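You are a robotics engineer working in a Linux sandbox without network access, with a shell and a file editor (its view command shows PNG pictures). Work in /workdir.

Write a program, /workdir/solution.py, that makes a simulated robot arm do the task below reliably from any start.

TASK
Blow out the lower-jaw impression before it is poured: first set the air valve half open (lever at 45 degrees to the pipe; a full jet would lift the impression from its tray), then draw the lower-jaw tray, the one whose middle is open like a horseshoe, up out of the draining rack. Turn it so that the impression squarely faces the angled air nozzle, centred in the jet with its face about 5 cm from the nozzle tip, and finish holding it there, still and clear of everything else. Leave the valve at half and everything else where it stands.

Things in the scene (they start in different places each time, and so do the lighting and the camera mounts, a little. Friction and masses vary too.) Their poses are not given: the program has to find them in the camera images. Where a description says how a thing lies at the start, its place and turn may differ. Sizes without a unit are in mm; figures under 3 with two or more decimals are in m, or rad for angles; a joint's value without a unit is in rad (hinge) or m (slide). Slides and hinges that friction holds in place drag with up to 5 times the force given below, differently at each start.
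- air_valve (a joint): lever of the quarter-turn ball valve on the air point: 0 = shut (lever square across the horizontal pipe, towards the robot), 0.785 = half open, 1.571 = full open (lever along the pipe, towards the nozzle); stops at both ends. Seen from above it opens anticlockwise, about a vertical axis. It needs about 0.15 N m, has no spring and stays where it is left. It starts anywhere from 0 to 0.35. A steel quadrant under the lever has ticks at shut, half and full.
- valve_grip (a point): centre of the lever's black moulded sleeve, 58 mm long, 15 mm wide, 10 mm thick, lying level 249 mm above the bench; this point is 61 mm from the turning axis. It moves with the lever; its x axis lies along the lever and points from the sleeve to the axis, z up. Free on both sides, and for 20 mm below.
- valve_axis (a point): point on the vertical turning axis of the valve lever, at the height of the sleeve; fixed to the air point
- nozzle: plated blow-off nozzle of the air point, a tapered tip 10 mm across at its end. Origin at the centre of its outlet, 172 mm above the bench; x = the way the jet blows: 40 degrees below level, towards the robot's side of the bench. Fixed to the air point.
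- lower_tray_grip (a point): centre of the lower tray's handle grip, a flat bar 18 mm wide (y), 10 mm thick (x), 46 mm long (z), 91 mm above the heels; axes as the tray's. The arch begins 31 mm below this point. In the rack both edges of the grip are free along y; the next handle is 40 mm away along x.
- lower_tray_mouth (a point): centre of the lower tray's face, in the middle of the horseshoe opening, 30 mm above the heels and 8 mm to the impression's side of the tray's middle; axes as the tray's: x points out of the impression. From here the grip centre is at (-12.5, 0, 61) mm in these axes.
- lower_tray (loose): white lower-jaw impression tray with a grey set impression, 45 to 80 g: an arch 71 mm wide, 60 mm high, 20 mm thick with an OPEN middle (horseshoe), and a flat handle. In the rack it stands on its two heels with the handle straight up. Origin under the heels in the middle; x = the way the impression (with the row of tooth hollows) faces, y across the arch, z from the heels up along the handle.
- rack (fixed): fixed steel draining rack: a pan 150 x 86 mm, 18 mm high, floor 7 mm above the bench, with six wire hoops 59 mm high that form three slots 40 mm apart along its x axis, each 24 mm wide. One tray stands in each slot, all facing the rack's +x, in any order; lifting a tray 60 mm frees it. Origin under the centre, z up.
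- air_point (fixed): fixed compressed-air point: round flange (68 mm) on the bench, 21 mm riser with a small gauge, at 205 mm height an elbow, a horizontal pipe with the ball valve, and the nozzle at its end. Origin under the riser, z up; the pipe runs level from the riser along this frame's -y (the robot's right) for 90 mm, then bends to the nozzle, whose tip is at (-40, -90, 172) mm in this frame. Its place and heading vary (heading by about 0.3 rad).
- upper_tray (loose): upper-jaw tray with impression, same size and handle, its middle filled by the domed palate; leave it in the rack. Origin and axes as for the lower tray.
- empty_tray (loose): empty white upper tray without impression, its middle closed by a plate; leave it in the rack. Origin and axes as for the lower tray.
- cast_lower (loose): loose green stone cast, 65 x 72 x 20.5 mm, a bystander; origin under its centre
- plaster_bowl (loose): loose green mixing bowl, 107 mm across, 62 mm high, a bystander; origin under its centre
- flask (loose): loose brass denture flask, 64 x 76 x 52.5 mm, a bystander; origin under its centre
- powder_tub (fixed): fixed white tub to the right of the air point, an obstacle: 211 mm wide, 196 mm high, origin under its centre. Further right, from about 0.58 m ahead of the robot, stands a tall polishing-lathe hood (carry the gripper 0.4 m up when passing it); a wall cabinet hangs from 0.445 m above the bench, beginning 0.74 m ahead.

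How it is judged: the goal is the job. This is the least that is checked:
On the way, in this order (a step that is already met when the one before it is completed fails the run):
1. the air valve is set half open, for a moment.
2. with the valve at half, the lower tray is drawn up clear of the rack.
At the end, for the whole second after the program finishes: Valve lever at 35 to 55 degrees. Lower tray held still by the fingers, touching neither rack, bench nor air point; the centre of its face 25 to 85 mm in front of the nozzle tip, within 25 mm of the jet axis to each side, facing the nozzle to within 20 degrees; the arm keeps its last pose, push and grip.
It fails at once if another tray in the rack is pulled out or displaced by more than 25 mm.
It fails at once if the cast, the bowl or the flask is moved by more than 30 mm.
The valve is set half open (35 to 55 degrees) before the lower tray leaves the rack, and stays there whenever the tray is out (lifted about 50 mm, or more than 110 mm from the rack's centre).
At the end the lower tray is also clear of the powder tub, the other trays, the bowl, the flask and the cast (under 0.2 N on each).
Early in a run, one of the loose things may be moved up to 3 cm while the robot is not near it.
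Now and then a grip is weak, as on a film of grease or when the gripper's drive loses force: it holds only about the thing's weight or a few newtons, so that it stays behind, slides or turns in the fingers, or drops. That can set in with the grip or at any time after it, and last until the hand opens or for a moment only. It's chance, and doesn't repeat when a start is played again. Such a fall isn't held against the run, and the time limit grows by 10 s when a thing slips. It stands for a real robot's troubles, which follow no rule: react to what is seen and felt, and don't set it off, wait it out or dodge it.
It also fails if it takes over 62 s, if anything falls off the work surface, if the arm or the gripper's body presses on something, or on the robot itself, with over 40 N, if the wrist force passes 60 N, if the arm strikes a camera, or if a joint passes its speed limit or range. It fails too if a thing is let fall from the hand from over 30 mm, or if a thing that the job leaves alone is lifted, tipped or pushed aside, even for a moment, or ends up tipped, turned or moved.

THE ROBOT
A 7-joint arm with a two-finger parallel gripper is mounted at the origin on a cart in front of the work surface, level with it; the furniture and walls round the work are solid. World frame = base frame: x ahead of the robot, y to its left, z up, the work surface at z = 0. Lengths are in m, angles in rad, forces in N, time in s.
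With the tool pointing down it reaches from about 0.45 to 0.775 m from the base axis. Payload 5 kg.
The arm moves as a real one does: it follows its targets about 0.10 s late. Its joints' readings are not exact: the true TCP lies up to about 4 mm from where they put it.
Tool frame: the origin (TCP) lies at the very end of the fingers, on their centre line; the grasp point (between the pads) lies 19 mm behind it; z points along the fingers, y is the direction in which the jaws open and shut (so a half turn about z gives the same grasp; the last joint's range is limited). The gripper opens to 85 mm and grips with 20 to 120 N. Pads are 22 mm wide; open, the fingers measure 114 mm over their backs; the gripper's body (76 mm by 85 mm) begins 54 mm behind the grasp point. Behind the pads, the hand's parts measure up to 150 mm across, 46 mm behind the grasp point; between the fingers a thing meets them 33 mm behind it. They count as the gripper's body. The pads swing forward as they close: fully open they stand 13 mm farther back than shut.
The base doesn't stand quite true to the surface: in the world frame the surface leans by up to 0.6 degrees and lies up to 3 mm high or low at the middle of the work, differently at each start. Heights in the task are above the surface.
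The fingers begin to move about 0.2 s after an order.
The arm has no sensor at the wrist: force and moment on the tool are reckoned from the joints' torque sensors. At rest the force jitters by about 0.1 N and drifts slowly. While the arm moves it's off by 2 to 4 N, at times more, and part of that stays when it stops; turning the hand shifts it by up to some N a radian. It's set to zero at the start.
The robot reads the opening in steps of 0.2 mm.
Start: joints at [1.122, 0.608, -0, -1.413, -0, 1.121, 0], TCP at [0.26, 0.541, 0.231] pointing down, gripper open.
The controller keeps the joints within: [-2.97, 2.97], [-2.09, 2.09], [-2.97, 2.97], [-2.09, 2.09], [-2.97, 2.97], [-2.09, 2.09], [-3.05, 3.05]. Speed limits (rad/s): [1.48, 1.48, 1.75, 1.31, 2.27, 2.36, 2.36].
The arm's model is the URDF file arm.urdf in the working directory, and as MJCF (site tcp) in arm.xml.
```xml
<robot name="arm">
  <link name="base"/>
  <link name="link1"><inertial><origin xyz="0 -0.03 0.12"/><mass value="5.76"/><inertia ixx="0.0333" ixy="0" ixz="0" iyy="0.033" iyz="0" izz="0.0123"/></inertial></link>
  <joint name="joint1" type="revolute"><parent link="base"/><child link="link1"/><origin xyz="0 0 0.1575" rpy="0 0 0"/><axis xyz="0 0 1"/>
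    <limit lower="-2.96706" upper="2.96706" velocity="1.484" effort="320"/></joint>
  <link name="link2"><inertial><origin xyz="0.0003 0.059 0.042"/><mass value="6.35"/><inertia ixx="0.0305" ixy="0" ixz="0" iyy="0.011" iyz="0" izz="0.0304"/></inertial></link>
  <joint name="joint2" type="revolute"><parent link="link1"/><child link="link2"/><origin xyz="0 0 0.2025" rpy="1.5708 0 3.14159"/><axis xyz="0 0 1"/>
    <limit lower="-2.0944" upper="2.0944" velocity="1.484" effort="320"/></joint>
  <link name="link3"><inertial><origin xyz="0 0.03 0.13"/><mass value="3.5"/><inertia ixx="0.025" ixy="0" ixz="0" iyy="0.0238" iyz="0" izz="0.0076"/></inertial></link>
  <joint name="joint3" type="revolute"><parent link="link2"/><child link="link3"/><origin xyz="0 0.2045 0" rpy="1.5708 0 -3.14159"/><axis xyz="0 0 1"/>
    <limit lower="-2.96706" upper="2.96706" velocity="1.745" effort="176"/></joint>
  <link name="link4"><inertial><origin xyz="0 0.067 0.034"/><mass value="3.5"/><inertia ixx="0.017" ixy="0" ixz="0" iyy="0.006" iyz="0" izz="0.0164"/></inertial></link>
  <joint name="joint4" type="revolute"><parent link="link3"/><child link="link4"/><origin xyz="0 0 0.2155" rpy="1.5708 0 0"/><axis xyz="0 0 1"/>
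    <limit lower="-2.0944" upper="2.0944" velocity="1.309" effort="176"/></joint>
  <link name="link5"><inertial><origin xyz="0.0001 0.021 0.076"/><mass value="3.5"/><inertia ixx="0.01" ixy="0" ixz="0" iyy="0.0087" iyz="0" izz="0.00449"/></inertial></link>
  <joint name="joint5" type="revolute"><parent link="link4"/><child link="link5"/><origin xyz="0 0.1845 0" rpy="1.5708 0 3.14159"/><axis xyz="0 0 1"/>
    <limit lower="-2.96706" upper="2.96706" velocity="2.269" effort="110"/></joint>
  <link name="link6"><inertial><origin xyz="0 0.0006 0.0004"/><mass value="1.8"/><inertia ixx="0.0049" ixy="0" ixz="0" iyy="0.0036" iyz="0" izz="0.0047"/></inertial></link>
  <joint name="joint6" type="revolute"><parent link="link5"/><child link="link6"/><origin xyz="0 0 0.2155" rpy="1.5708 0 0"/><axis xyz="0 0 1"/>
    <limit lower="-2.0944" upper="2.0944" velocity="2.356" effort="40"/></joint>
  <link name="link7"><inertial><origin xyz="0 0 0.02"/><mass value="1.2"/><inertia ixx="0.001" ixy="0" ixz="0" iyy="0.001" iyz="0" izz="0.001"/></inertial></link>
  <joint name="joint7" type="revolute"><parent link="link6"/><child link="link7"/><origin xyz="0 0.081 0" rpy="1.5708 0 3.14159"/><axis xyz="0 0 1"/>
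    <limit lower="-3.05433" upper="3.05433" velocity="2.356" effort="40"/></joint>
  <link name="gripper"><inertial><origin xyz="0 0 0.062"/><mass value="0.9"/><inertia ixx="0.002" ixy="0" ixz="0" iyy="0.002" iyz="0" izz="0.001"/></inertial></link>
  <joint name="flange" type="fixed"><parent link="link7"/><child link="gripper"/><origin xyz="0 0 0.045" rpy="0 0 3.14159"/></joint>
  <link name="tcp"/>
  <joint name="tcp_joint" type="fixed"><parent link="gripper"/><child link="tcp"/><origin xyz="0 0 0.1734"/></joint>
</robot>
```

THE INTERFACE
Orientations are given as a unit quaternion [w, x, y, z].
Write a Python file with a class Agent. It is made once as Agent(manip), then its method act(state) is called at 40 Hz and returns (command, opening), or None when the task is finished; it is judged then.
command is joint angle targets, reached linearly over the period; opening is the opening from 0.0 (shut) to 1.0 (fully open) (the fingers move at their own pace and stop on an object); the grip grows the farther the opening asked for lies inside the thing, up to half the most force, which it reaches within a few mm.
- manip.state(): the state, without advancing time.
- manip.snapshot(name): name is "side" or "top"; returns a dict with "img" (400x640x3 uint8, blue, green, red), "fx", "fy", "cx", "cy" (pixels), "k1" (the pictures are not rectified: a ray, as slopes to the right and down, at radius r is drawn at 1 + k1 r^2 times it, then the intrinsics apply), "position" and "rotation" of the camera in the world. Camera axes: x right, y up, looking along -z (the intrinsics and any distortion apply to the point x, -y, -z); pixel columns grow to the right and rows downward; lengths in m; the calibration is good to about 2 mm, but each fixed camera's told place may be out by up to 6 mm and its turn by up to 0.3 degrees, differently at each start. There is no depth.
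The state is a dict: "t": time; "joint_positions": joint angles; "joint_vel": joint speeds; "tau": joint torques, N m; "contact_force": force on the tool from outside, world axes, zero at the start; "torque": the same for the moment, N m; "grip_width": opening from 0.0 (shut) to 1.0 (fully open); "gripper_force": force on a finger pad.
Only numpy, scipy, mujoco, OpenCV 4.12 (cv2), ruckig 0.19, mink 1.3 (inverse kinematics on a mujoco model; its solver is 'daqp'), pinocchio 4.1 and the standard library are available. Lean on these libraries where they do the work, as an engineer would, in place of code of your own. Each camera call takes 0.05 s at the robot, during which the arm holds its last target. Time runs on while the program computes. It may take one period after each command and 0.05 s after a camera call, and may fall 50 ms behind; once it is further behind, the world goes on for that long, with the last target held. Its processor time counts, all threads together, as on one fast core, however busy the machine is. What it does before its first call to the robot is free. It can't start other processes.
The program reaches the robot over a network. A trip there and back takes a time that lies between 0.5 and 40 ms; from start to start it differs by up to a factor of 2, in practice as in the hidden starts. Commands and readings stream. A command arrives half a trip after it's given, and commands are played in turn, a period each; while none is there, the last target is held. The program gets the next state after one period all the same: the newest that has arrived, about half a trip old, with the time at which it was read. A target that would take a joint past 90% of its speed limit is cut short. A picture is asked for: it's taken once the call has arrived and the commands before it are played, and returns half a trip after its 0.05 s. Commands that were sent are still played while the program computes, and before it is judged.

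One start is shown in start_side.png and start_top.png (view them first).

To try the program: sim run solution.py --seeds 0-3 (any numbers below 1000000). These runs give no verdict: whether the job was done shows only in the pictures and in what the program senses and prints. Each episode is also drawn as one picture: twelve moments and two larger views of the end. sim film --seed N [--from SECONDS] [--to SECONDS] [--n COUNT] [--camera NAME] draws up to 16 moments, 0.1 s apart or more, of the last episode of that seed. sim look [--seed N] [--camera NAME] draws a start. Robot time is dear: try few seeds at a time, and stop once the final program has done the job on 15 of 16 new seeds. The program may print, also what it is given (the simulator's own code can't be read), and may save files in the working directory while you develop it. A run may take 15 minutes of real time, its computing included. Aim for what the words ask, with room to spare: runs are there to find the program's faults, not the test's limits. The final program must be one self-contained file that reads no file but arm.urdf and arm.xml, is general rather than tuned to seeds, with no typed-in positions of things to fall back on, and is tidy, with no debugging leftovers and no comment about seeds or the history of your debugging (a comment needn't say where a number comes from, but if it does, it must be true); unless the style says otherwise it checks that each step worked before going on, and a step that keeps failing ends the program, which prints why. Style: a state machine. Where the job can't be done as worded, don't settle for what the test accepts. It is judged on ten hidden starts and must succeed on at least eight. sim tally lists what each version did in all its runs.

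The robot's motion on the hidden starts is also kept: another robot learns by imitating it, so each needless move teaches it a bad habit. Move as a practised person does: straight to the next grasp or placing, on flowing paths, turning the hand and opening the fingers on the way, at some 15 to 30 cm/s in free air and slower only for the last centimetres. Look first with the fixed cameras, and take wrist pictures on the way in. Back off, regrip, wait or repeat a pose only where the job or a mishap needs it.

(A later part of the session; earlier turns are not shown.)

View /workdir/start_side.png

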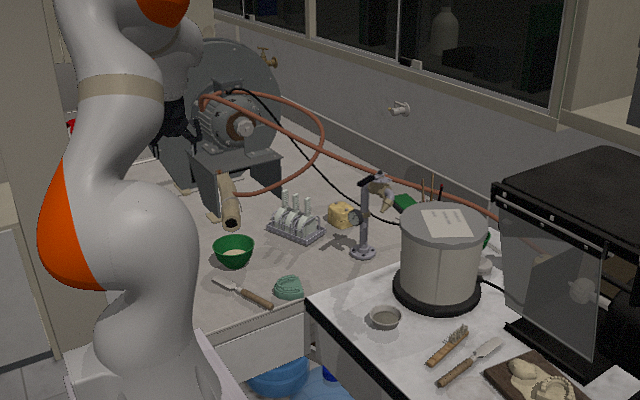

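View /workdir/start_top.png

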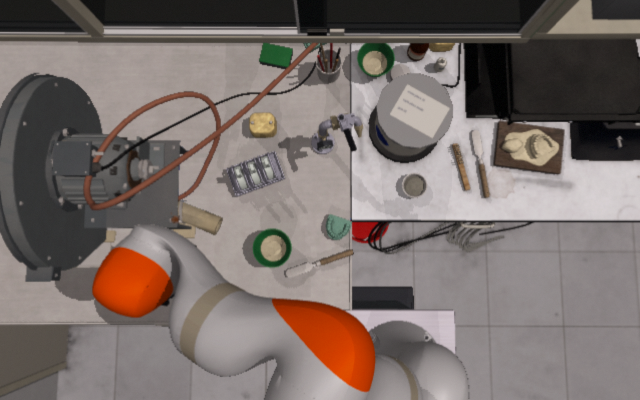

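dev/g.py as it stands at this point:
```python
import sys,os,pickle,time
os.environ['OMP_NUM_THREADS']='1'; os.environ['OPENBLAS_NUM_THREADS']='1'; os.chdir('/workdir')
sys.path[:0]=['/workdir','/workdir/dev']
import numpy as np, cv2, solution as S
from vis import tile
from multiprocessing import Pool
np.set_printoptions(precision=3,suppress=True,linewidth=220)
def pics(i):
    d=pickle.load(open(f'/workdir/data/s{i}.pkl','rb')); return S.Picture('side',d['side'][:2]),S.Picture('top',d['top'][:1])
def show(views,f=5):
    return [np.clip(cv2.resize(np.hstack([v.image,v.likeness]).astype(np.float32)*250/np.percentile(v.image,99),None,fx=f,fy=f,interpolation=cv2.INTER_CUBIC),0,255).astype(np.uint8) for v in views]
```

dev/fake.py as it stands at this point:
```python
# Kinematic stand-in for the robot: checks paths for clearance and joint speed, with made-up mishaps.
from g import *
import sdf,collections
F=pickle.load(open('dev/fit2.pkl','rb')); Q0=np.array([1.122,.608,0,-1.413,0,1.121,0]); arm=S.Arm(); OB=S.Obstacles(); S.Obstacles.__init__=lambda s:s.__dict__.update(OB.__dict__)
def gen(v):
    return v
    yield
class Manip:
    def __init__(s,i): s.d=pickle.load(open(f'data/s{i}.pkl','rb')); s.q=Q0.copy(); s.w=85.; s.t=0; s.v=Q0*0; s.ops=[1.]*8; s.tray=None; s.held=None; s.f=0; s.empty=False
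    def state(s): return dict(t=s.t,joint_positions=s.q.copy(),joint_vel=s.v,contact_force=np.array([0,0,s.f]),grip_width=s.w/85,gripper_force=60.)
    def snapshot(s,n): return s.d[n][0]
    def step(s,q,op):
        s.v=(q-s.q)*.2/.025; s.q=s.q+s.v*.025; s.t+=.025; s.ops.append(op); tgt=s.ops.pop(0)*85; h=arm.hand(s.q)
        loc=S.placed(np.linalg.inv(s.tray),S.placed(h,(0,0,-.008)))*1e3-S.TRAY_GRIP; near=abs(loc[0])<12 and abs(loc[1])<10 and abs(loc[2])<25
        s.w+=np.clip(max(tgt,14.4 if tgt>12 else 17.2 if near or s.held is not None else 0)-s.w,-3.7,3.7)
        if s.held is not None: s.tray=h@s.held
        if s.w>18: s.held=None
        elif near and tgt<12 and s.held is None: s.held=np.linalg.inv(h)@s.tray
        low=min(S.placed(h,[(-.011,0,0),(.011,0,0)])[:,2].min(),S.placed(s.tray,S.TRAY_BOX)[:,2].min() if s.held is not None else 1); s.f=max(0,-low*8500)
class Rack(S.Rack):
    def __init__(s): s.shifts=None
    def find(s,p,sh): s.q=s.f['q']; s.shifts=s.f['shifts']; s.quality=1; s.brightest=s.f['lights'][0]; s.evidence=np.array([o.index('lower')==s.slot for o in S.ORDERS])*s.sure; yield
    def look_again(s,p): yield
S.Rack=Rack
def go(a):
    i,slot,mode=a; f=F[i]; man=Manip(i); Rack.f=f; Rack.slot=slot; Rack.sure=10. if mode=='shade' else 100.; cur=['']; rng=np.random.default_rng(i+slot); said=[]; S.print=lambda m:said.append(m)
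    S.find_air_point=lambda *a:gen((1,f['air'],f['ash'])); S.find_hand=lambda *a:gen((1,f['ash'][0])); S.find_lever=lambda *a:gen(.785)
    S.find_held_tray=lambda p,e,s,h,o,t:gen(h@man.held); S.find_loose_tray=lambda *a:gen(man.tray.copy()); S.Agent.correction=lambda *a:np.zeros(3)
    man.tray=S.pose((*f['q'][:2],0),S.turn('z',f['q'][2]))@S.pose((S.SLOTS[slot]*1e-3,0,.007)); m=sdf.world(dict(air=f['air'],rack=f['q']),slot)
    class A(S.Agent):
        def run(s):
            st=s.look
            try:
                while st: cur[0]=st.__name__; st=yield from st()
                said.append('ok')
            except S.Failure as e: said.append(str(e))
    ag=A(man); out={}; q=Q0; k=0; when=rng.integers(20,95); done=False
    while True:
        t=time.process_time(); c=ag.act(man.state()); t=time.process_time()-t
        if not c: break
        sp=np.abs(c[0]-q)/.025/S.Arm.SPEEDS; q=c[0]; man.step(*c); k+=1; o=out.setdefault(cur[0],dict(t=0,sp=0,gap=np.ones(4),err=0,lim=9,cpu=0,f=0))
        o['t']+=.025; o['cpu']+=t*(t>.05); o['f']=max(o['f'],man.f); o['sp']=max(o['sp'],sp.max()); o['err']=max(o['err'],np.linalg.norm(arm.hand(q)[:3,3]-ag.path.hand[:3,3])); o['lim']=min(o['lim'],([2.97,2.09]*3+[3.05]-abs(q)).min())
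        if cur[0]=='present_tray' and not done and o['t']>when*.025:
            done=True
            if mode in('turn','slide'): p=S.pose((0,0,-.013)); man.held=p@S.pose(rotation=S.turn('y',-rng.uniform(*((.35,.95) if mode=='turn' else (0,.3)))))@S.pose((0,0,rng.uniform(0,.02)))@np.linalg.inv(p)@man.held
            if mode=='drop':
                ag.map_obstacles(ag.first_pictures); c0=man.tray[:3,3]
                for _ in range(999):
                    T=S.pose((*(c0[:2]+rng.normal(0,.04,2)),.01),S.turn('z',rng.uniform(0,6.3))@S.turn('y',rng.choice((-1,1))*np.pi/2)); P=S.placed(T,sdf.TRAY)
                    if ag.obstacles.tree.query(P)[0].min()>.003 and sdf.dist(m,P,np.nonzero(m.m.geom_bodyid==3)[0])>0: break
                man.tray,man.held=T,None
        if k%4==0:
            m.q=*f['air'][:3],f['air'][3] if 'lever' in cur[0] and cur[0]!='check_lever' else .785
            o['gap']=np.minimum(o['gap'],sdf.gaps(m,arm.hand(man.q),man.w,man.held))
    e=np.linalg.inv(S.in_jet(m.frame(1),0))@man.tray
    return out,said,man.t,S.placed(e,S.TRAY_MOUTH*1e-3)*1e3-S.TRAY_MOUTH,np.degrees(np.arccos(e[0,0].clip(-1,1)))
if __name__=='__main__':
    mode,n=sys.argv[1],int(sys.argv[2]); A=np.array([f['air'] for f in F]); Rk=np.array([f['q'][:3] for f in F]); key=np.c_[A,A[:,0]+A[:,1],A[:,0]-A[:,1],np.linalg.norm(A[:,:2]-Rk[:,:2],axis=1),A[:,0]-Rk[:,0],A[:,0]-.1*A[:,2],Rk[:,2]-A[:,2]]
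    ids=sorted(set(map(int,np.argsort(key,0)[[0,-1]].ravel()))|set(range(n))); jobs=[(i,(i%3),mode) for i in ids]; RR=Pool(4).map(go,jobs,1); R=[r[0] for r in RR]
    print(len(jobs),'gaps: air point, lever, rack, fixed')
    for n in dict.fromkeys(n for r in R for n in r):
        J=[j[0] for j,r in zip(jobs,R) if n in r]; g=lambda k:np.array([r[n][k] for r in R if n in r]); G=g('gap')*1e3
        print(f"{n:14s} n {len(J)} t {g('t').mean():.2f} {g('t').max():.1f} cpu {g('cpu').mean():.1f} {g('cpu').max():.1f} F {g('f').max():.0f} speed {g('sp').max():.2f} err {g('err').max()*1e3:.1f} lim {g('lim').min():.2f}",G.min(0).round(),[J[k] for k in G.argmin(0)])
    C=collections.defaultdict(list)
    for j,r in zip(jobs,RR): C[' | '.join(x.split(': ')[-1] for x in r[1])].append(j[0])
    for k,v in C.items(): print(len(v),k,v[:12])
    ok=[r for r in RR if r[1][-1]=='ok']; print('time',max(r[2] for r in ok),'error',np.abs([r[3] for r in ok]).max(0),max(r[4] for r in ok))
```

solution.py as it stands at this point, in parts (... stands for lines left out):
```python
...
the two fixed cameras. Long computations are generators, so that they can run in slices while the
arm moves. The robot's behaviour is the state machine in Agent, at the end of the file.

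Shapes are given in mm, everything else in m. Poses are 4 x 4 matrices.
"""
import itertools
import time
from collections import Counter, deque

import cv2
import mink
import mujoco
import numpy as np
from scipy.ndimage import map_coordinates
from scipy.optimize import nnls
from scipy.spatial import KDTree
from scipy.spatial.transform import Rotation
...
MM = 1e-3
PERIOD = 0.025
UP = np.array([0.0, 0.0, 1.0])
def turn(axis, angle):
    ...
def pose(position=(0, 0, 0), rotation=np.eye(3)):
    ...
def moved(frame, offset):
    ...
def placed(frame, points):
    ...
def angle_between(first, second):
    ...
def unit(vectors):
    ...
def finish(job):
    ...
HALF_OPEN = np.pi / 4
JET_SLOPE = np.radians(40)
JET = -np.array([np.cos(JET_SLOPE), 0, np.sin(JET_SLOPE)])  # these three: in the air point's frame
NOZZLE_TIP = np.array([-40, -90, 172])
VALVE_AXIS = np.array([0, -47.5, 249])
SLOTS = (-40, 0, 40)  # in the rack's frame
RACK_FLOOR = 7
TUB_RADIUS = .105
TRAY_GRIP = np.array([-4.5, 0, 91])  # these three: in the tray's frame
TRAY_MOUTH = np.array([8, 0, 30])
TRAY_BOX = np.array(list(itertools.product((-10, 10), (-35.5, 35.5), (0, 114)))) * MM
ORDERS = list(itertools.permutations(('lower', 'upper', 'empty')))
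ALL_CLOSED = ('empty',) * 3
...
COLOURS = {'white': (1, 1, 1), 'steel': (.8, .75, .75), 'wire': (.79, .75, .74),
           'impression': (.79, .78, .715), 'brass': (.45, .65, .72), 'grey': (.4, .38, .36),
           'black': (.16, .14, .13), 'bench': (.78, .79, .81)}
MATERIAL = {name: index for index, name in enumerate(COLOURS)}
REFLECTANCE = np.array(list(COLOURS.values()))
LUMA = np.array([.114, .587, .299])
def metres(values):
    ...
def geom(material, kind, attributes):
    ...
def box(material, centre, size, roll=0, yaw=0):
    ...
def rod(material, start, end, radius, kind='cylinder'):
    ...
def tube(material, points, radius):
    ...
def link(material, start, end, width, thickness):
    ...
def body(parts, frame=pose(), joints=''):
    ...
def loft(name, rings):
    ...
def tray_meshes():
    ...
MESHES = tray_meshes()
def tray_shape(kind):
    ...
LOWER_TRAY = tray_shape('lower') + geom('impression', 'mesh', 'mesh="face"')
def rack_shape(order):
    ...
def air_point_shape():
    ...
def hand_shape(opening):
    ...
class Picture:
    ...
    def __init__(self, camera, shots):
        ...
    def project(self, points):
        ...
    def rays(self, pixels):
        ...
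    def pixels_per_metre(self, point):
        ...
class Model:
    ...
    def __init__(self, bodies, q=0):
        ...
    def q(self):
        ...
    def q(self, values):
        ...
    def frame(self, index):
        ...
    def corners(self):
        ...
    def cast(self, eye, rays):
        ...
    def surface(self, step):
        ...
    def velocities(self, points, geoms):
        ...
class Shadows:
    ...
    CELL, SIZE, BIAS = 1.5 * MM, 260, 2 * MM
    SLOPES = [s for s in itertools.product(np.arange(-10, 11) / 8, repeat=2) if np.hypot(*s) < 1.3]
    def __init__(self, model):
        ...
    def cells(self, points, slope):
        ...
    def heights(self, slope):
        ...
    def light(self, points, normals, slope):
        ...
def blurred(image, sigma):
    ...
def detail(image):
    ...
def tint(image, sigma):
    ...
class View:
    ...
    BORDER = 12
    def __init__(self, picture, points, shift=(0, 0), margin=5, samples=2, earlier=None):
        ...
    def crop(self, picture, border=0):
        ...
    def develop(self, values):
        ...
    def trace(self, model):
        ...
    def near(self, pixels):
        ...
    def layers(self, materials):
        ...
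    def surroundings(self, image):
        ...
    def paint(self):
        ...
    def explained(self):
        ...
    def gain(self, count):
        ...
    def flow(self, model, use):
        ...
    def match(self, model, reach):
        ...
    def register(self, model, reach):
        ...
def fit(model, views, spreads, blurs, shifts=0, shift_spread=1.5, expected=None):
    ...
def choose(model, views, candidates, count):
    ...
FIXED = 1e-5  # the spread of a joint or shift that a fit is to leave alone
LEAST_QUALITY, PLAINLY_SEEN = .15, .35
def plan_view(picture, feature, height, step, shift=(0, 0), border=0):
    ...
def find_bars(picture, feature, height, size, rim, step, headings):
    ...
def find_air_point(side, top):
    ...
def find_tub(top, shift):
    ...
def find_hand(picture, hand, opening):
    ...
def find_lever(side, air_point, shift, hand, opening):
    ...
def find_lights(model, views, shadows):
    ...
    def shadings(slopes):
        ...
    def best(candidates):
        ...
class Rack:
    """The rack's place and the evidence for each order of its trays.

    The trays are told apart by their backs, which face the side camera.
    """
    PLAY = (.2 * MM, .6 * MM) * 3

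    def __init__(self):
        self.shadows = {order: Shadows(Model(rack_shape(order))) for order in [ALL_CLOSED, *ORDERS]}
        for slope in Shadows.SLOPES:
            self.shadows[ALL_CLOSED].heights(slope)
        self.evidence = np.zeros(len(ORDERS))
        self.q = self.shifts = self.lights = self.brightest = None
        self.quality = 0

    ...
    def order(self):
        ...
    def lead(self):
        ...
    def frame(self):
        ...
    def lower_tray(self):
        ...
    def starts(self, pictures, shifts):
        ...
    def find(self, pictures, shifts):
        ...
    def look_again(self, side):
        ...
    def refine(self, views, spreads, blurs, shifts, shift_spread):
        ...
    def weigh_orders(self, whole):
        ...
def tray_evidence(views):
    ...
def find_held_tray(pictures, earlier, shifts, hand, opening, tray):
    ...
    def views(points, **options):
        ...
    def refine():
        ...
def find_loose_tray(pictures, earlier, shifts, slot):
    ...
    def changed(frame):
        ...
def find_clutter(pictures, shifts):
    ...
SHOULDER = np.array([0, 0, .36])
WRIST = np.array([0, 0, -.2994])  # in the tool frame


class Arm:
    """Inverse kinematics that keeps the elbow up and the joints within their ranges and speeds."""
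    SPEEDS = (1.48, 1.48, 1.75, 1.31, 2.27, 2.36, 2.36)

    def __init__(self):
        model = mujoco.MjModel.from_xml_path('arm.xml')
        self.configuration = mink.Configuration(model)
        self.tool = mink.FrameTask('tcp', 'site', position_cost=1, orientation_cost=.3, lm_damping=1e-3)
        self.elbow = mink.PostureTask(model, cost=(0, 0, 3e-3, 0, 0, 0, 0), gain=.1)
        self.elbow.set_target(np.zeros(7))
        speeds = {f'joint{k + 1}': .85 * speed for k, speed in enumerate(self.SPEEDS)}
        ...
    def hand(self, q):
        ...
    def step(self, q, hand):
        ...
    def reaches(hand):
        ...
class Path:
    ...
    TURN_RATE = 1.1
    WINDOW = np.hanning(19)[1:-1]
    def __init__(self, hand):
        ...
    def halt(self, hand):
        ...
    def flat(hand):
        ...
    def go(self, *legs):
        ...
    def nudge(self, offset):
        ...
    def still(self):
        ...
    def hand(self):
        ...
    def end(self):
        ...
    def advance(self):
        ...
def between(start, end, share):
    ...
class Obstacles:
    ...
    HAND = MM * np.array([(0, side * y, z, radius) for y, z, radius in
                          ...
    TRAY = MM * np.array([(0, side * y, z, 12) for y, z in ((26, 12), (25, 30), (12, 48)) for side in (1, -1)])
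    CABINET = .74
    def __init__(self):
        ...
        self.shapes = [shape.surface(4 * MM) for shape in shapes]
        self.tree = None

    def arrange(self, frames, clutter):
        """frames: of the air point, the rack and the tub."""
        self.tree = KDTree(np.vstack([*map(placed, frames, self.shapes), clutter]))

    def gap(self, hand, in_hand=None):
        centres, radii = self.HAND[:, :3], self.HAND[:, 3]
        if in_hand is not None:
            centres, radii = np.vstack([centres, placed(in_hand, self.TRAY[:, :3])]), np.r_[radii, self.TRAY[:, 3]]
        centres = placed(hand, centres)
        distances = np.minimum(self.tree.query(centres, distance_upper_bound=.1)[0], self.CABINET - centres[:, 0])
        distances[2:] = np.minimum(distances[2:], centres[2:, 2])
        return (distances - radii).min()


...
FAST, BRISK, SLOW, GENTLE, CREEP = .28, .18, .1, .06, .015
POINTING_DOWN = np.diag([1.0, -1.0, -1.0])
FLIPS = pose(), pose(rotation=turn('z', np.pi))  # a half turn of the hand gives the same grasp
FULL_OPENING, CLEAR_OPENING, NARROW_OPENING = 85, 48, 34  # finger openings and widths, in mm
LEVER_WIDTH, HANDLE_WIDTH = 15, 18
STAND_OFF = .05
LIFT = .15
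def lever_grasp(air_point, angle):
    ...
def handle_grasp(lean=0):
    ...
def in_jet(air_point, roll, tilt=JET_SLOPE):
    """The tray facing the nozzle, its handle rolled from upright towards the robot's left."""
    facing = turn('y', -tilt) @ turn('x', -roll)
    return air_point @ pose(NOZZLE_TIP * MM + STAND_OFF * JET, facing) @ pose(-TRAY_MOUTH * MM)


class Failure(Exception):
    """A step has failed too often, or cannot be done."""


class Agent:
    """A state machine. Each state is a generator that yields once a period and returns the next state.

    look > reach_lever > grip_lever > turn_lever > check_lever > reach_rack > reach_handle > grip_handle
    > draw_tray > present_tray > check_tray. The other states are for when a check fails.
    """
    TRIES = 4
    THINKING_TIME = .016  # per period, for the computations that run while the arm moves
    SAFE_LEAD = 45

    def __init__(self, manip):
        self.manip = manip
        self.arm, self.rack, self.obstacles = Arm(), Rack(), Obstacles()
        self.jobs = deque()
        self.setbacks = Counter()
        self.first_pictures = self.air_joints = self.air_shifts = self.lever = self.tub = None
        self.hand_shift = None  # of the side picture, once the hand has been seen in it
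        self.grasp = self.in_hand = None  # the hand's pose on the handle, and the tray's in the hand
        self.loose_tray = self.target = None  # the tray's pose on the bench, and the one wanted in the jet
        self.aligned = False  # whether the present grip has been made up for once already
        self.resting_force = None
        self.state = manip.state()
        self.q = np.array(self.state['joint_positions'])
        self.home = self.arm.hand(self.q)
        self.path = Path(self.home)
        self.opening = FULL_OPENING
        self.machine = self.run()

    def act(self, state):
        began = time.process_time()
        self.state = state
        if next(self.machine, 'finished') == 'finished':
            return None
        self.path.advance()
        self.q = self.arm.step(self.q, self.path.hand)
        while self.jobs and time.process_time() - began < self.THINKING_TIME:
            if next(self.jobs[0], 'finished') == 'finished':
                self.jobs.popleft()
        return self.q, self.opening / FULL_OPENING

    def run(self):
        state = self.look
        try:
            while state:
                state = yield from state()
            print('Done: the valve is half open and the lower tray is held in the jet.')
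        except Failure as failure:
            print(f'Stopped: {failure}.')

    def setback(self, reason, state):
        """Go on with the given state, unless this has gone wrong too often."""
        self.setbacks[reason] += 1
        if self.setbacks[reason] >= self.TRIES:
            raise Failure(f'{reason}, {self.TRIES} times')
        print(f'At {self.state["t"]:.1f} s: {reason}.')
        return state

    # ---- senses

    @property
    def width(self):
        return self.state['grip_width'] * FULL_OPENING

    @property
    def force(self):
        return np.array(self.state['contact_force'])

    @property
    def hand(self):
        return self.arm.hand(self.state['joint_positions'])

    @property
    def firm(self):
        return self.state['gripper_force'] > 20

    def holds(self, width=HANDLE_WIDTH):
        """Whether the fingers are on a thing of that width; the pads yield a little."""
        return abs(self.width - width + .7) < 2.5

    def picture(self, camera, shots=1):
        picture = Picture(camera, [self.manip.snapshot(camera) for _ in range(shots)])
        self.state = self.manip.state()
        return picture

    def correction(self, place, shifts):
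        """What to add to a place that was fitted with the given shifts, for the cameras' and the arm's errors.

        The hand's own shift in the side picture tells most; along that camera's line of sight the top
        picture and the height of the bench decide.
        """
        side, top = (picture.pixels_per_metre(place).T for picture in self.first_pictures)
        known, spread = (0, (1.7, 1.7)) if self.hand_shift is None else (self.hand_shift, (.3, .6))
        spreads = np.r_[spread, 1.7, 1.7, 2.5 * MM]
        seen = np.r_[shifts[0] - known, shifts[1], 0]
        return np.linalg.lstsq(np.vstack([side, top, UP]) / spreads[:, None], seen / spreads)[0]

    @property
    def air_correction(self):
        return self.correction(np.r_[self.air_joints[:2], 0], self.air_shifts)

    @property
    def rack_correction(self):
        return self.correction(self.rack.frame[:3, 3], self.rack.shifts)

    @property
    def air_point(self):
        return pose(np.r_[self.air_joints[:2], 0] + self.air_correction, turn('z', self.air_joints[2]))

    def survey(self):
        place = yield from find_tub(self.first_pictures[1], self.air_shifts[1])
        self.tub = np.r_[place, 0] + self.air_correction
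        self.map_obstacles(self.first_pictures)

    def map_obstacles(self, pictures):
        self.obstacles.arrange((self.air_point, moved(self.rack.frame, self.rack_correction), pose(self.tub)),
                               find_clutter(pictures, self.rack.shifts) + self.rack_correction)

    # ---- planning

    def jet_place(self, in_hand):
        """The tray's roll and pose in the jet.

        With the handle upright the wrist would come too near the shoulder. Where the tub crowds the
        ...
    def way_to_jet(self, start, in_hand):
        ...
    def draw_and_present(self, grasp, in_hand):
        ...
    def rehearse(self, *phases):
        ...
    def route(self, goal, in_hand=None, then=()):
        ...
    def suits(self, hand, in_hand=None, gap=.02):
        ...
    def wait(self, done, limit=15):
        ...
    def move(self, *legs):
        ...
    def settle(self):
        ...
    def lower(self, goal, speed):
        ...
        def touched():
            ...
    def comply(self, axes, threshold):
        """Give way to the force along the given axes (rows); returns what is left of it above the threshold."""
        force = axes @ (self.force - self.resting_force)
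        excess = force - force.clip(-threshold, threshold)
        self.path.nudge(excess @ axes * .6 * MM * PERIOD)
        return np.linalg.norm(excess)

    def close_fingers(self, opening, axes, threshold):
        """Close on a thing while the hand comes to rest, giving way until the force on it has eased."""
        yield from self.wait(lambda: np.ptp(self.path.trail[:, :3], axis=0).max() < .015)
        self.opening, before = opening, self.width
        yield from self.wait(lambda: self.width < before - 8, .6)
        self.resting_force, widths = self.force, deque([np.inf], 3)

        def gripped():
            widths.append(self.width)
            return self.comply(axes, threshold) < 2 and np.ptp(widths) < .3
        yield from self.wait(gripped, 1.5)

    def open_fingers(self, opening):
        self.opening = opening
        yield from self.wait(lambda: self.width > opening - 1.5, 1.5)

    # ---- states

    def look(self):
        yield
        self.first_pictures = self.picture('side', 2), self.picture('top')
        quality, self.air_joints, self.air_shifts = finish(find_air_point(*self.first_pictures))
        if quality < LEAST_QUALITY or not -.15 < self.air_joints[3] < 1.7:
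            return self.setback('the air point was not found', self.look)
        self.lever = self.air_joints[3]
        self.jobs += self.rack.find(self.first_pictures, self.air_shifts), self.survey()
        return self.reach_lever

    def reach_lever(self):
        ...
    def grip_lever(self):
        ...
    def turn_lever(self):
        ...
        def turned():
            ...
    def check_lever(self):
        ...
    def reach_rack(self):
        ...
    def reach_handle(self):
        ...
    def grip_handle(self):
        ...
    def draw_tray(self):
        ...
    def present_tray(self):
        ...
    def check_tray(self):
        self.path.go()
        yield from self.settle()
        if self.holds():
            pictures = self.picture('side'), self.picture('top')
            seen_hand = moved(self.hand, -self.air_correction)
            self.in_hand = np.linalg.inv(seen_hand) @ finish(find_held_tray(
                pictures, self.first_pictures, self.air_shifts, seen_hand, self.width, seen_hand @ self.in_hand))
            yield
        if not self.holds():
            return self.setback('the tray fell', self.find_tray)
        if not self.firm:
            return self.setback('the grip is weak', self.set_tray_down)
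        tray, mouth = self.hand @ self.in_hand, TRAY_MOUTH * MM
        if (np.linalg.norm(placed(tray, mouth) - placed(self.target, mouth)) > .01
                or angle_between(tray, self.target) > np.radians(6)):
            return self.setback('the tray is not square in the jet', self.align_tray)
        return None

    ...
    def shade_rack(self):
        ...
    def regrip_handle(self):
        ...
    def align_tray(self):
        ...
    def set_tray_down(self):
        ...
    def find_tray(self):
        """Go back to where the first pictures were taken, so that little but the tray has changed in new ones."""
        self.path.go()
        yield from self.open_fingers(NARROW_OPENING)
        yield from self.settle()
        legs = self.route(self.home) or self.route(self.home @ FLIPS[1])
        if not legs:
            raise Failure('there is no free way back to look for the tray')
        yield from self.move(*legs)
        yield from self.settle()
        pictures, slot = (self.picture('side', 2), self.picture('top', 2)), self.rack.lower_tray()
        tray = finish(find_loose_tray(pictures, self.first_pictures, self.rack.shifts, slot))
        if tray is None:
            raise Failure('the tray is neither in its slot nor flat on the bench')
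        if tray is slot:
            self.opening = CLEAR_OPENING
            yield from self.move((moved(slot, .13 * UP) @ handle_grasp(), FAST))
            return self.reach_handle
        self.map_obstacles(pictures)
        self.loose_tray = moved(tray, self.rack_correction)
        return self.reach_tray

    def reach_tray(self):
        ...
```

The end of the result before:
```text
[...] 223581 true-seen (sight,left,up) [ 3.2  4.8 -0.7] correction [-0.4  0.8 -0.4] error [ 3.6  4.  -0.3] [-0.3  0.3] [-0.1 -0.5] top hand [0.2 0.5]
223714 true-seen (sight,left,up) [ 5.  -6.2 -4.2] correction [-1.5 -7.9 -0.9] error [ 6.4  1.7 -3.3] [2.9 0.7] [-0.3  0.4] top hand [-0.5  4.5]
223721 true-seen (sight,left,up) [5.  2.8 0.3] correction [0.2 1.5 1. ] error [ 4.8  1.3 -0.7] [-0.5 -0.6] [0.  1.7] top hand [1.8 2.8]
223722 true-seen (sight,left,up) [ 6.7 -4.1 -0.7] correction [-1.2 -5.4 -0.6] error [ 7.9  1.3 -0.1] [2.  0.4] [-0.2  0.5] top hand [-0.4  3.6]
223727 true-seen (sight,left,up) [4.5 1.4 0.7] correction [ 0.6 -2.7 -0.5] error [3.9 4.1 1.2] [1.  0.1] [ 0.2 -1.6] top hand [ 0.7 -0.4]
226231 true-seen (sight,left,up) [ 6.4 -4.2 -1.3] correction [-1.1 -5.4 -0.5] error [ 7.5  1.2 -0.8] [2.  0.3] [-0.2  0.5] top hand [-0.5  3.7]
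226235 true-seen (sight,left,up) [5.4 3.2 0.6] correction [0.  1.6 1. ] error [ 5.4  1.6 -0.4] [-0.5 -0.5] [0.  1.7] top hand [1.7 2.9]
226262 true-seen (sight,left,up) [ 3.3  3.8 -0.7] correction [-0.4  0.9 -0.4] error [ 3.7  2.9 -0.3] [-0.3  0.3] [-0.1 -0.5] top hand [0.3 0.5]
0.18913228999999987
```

```bash
cd /workdir && export OMP_NUM_THREADS=1 && cat > dev/v23.py <<'E'
from g import *
import glob
arm=S.Arm(); log,P=pickle.load(open('data/close3.pkl','rb'))
for tag,st,p in P[:9]:
    h=arm.hand(st['joint_positions']); print(tag,h[:3,3],S.finish(S.find_hand(S.Picture('side',p['side']),h,st['grip_width']*85)))
F=pickle.load(open('dev/fit2.pkl','rb')); print('rack shifts',np.mean([f['shifts'] for f in F],0).ravel(),np.std([f['shifts'] for f in F],0).ravel(),'air',np.mean([f['ash'] for f in F],0).ravel())
L=[]
for fn in sorted(glob.glob('data/run_*.pkl')):
    log,shots,keep=pickle.load(open(fn,'rb')); out=[]
    for n in('look','grip_lever','shade_rack','check_tray','find_tray'):
        s=[x for x in shots if x[:2]==(n,'side')]
        if s: st=s[0][2]; h=arm.hand(st['joint_positions']); pic=S.Picture('side',[x[3] for x in s][:2]); q,sh=S.finish(S.find_hand(pic,h,st['grip_width']*85)); out.append('%s %.2f %s'%(n,q,sh.round(1)))
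        if s and n=='check_tray' and fn[9:12]!='224':
            c=pic.project(h[:3,3])+sh; ci=c.astype(int); im=np.clip(cv2.resize(pic.image[ci[1]-20:ci[1]+20,ci[0]-20:ci[0]+20]*1.3,None,fx=10,fy=10,interpolation=cv2.INTER_CUBIC),0,255).astype(np.uint8)
            for x in(-.011,0,.011): cv2.polylines(im,[((pic.project(S.placed(h,[(x,0,-.04),(x,0,.05)]))+sh-ci+20.5)*10).astype(np.int32)],False,(0,0,255))
            L.append(im)
    print(fn[9:15],*out)
cv2.imwrite('/tmp/b.png',tile(L[:6],3))
E
python dev/v23.py
```

View /tmp/b.png

```text
to valve [0.56  0.252 0.235] (np.float32(0.66546935), array([-0.314,  0.971]))
close [0.56  0.252 0.235] (np.float32(0.73563457), array([-0.401,  0.955]))
turn [0.571 0.226 0.235] (np.float32(0.69695795), array([-0.427,  1.065]))
open [0.571 0.225 0.235] (np.float32(0.7194257), array([-0.564,  1.121]))
to tray [0.509 0.323 0.082] (np.float32(0.6348064), array([-0.235,  0.96 ]))
grip [0.511 0.324 0.083] (np.float32(0.6999797), array([-0.108,  0.843]))
lift [0.512 0.324 0.098] (np.float32(0.7002577), array([-0.059,  0.769]))
lift [0.509 0.323 0.222] (np.float32(0.6821225), array([-0.018,  1.227]))
present [0.51  0.263 0.162] (np.float32(0.59516156), array([-0.334,  1.   ]))
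rack shifts [-0.075  0.228 -0.053 -0.127] [0.403 0.426 0.289 0.338] air [-0.002  0.115 -0.04  -0.031]
223578 look 0.58 [2.2 2. ] grip_lever 0.70 [1.9 1.6] check_tray 0.62 [2.4 2.2]
223581 look 0.62 [0.3 1. ] grip_lever 0.77 [-0.   0.3] check_tray 0.57 [-0.2  0.4]
223714 look 0.60 [-2.1  0.1] grip_lever 0.68 [-2.4 -0.6] check_tray 0.59 [-2.8 -0.6]
223721 look 0.64 [2.3 0.1] grip_lever 0.75 [ 1.9 -1.5] check_tray 0.56 [3.8 0.3]
223722 look 0.51 [-0.5  0.3] grip_lever 0.72 [-1.5 -0.8] check_tray 0.55 [-1.7 -0.6]
223727 look 0.52 [-0.7  2.7] grip_lever 0.71 [-2.4  1.4] check_tray 0.63 [-2.1  1.4]
224075 look 0.60 [-2.1  0.1] grip_lever 0.59 [-2.4 -0.7] check_tray 0.56 [-2.8 -0.6]
224077 look 0.52 [-0.7  2.7] grip_lever 0.70 [-2.3  1.3] check_tray 0.63 [-2.   1.5]
224083 look 0.51 [-0.5  0.3] grip_lever 0.72 [-1.5 -0.8] find_tray 0.51 [-0.5  0.3]
224085 look 0.64 [2.3 0.1] grip_lever 0.67 [ 1.9 -1.6] check_tray 0.56 [3.7 0.2]
226231 look 0.51 [-0.5  0.3] grip_lever 0.72 [-1.5 -0.8] shade_rack 0.72 [-1.4 -0.8] check_tray 0.54 [-1.7 -0.6]
226235 look 0.64 [2.3 0.1] grip_lever 0.67 [ 2.  -1.6] shade_rack 0.65 [ 2.4 -1.2] check_tray 0.55 [3.8 0.2]
226262 look 0.62 [0.3 1. ] grip_lever 0.77 [-0.   0.3] check_tray 0.54 [0.9 1.3]
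```

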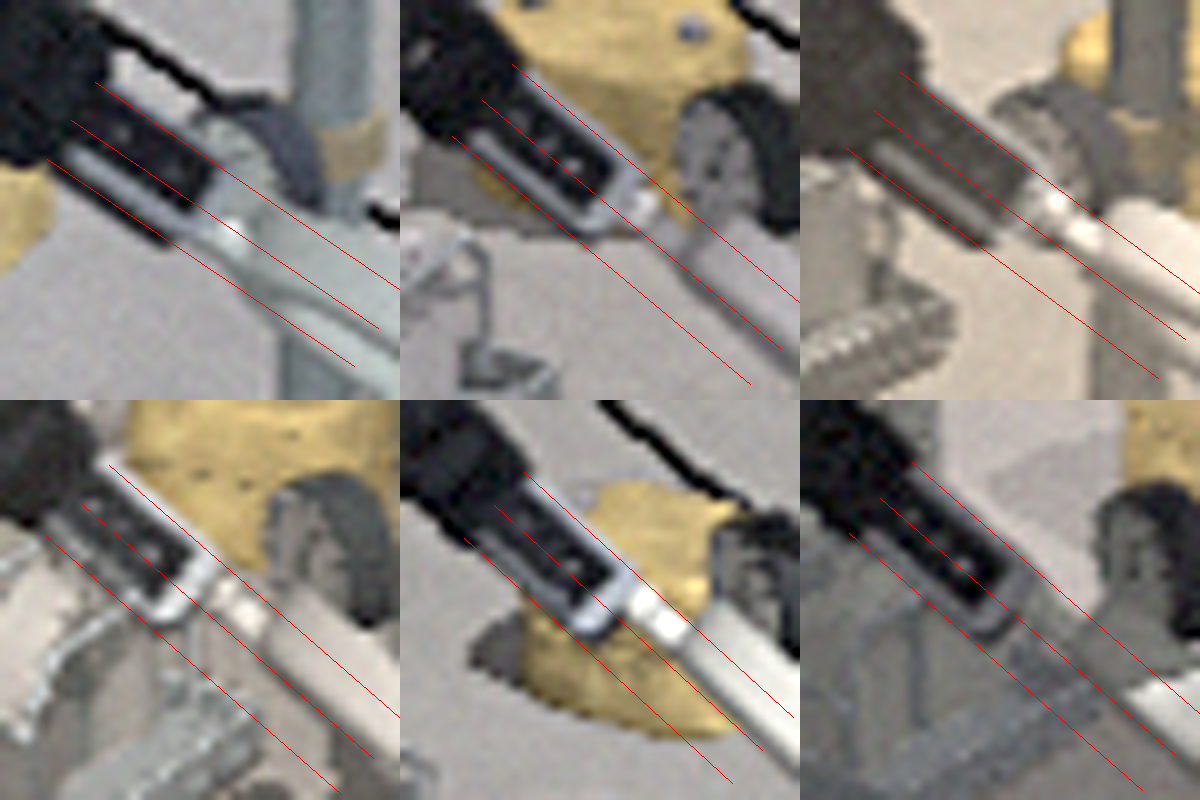

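```bash
cd /workdir && export OMP_NUM_THREADS=1 && python - <<'E'
s=open('solution.py').read()
def rep(a,b,new):
    global s
    i=s.index(a); j=s.index(b,i) if b else len(s); s=s[:i]+new+s[j:]
def sub(a,b):
    global s
    assert s.count(a)==1,a; s=s.replace(a,b)
rep("    def close_fingers(","    def open_fingers",'''    def close_fingers(self, opening, axes, threshold):
        """Close on a thing as the hand comes to rest, slowly enough for the arm to give way to a one-sided touch."""
        before, widths = self.width, deque([np.inf], 3)
        for _ in range(round(2.5 / PERIOD)):
            self.opening = max(opening, self.opening - self.CLOSING_SPEED * PERIOD)
            widths.append(self.width)
            if self.width > max(before - 14, HANDLE_WIDTH + 10):
                self.resting_force = self.force
            elif self.comply(axes, threshold) < 2 and np.ptp(widths) < .3:
                return
            yield

''')
sub("    SAFE_LEAD = 45\n","    CLOSING_SPEED = 70  # mm/s\n    SAFE_LEAD = 45\n")
rep("    def __init__(self):\n        shapes = (Model(air_point_shape()","    def gap(self",'''    def __init__(self, points):
        self.tree = KDTree(points)

''')
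sub("        self.arm, self.rack, self.obstacles = Arm(), Rack(), Obstacles()\n","""        self.arm, self.rack = Arm(), Rack()
        tub = body(rod('white', (0, 0, 0), (0, 0, 196), TUB_RADIUS / MM))
        self.fixtures = [model.surface(4 * MM) for model in
                         (Model(air_point_shape(), (0, 0, 0, HALF_OPEN)), Model(rack_shape(ALL_CLOSED)), Model(tub))]
""")
rep("    def survey(self):","    # ---- planning",'''    def locate_tub(self):
        place = yield from find_tub(self.first_pictures[1], self.air_shifts[1])
        self.tub = np.r_[place, 0] + self.air_correction

    @cached_property
    def obstacles(self):
        frames = self.air_point, moved(self.rack.frame, self.rack_correction), pose(self.tub)
        clutter = find_clutter(self.overview, self.rack.shifts) + self.rack_correction
        return Obstacles(np.vstack([*map(placed, frames, self.fixtures), clutter]))

''')
sub("self.survey()","self.locate_tub()")
sub("from collections import Counter, deque\n","from collections import Counter, deque\nfrom functools import cached_property\n")
sub("        self.first_pictures = self.picture('side', 2), self.picture('top')\n","        self.first_pictures = self.overview = self.picture('side', 2), self.picture('top')\n")
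sub("        self.first_pictures = self.air_joints = self.air_shifts = self.lever = self.tub = None\n","        self.first_pictures = self.overview = None  # the first and the latest pair with the arm out of the way\n        self.air_joints = self.air_shifts = self.lever = self.tub = None\n")
sub("""        pictures, slot = (self.picture('side', 2), self.picture('top', 2)), self.rack.lower_tray()
        tray = finish(find_loose_tray(pictures, self""","""        self.overview, slot = (self.picture('side', 2), self.picture('top', 2)), self.rack.lower_tray()
        del self.obstacles  # to be mapped anew
        tray = finish(find_loose_tray(self.overview, self""")
sub("        self.map_obstacles(pictures)\n","")
rep("        tray, mouth = self.hand @ self.in_hand","            return self.setback('the tray is not square",'''        tray = self.hand @ self.in_hand
        along, *across = placed(np.linalg.inv(self.target) @ tray, TRAY_MOUTH * MM) - TRAY_MOUTH * MM
        if abs(along) > .012 or np.hypot(*across) > .009 or angle_between(tray, self.target) > np.radians(6):
''')
open('solution.py','w').write(s)
s=open('dev/fake.py').read()
s=s.replace("; OB=S.Obstacles(); S.Obstacles.__init__=lambda s:s.__dict__.update(OB.__dict__)","").replace("ag.map_obstacles(ag.first_pictures); ","").replace("gripper_force=60.","gripper_force=60.*(s.held is not None)*(s.t>s.weak)").replace("s.f=0;","s.f=0; s.weak=0;")
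s=s.replace("            if mode=='drop':","            if mode=='weak': man.weak=99\n            if mode=='blip': man.weak=man.t+.3\n            if mode=='drop':").replace("if s.w>18: s.held=None","if s.w>18: s.held=None; s.weak=0").replace("tgt=s.ops.pop(0)*85;","tgt=s.ops.pop(0)*85; lever=h_[2,3]>.2 and s.held is None and s.t<5 if (h_:=arm.hand(s.q)) is not None else 0;").replace("14.4 if tgt>12 else","14.4 if lever else").replace("near and tgt<12 and","near and tgt<17 and").replace("rng.integers(20,95)","rng.integers(3 if mode in('weak','blip') else 20,85)")
open('dev/fake.py','w').write(s)
E
grep -n map_obst solution.py; for m in weak blip slide; do python dev/fake.py $m 10 | tail -8; done
```

```text
reach_handle   n 21 t 0.93 1.0 cpu 0.0 0.0 F 0 speed 0.52 err 0.0 lim 0.60 [ 45.  48.  25. 107.] [3, 3, 65, 9]
grip_handle    n 21 t 1.20 1.2 cpu 0.0 0.0 F 0 speed 0.12 err 0.0 lim 0.23 [ 21.  21. -26.  -0.] [65, 5, 3, 3]
draw_tray      n 21 t 1.70 1.7 cpu 0.0 0.0 F 0 speed 0.32 err 0.1 lim 0.23 [ 21.  21. -26.  -0.] [65, 5, 3, 104]
present_tray   n 21 t 3.10 3.5 cpu 0.0 0.0 F 0 speed 0.85 err 0.2 lim 0.09 [22. 21. 21. 12.] [65, 7, 7, 49]
check_tray     n 21 t 1.57 2.0 cpu 0.0 0.0 F 0 speed 0.72 err 0.1 lim 0.09 [28. 53. 31. 10.] [100, 3, 34, 49]
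set_tray_down  n 21 t 3.20 3.4 cpu 0.5 0.9 F 7 speed 0.76 err 0.2 lim 0.13 [ 9. 22. -1. -1.] [100, 5, 34, 5]
21 the grip is weak. | ok [0, 1, 2, 3, 4, 5, 6, 7, 8, 9, 25, 34]
time 18.000000000000046 error [0.01  3.667 0.014] 0.00911052369784637
reach_handle   n 21 t 0.93 1.0 cpu 0.0 0.0 F 0 speed 0.52 err 0.0 lim 0.60 [ 45.  48.  25. 107.] [3, 3, 65, 9]
grip_handle    n 21 t 0.70 0.7 cpu 0.0 0.0 F 0 speed 0.12 err 0.0 lim 0.60 [ 32.  57. -26.   7.] [3, 3, 3, 65]
draw_tray      n 21 t 0.85 0.9 cpu 0.0 0.0 F 0 speed 0.25 err 0.0 lim 0.60 [ 36.  57. -26.   7.] [3, 3, 3, 139]
present_tray   n 21 t 1.36 2.0 cpu 0.0 0.0 F 0 speed 0.73 err 0.1 lim 0.18 [25. 56. 21. 79.] [139, 5, 7, 5]
check_tray     n 21 t 1.47 1.7 cpu 0.0 0.0 F 0 speed 0.72 err 0.1 lim 0.09 [28. 53. 30. 10.] [100, 3, 34, 49]
align_tray     n 21 t 1.26 2.4 cpu 0.2 0.3 F 0 speed 0.85 err 0.1 lim 0.08 [12. 53. 30. 12.] [100, 3, 34, 49]
21 the tray is not square in the jet. | ok [0, 1, 2, 3, 4, 5, 6, 7, 8, 9, 25, 34]
time 12.600000000000112 error [0.019 3.674 0.043] 0.02440187179704929
grip_handle    n 21 t 0.70 0.7 cpu 0.0 0.0 F 0 speed 0.12 err 0.0 lim 0.60 [ 32.  57. -26.   7.] [3, 3, 3, 65]
draw_tray      n 21 t 0.85 0.9 cpu 0.0 0.0 F 0 speed 0.25 err 0.0 lim 0.60 [ 36.  57. -26.   7.] [3, 3, 3, 139]
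present_tray   n 21 t 2.64 3.0 cpu 0.0 0.0 F 0 speed 0.85 err 0.1 lim 0.08 [20. 56. 14. 14.] [100, 5, 34, 49]
check_tray     n 21 t 0.85 1.1 cpu 0.0 0.0 F 0 speed 0.04 err 0.0 lim 0.08 [48. 85. 31. 10.] [49, 104, 34, 49]
align_tray     n 16 t 0.56 0.7 cpu 0.1 0.2 F 0 speed 0.46 err 0.1 lim 0.08 [48. 87. 31.  9.] [161, 161, 34, 49]
5 ok [0, 6, 25, 60, 104]
16 the tray is not square in the jet. | ok [1, 2, 3, 4, 5, 7, 8, 9, 34, 49, 65, 70]
time 12.875000000000115 error [5.835 6.952 5.25 ] 5.9028272985026256
```

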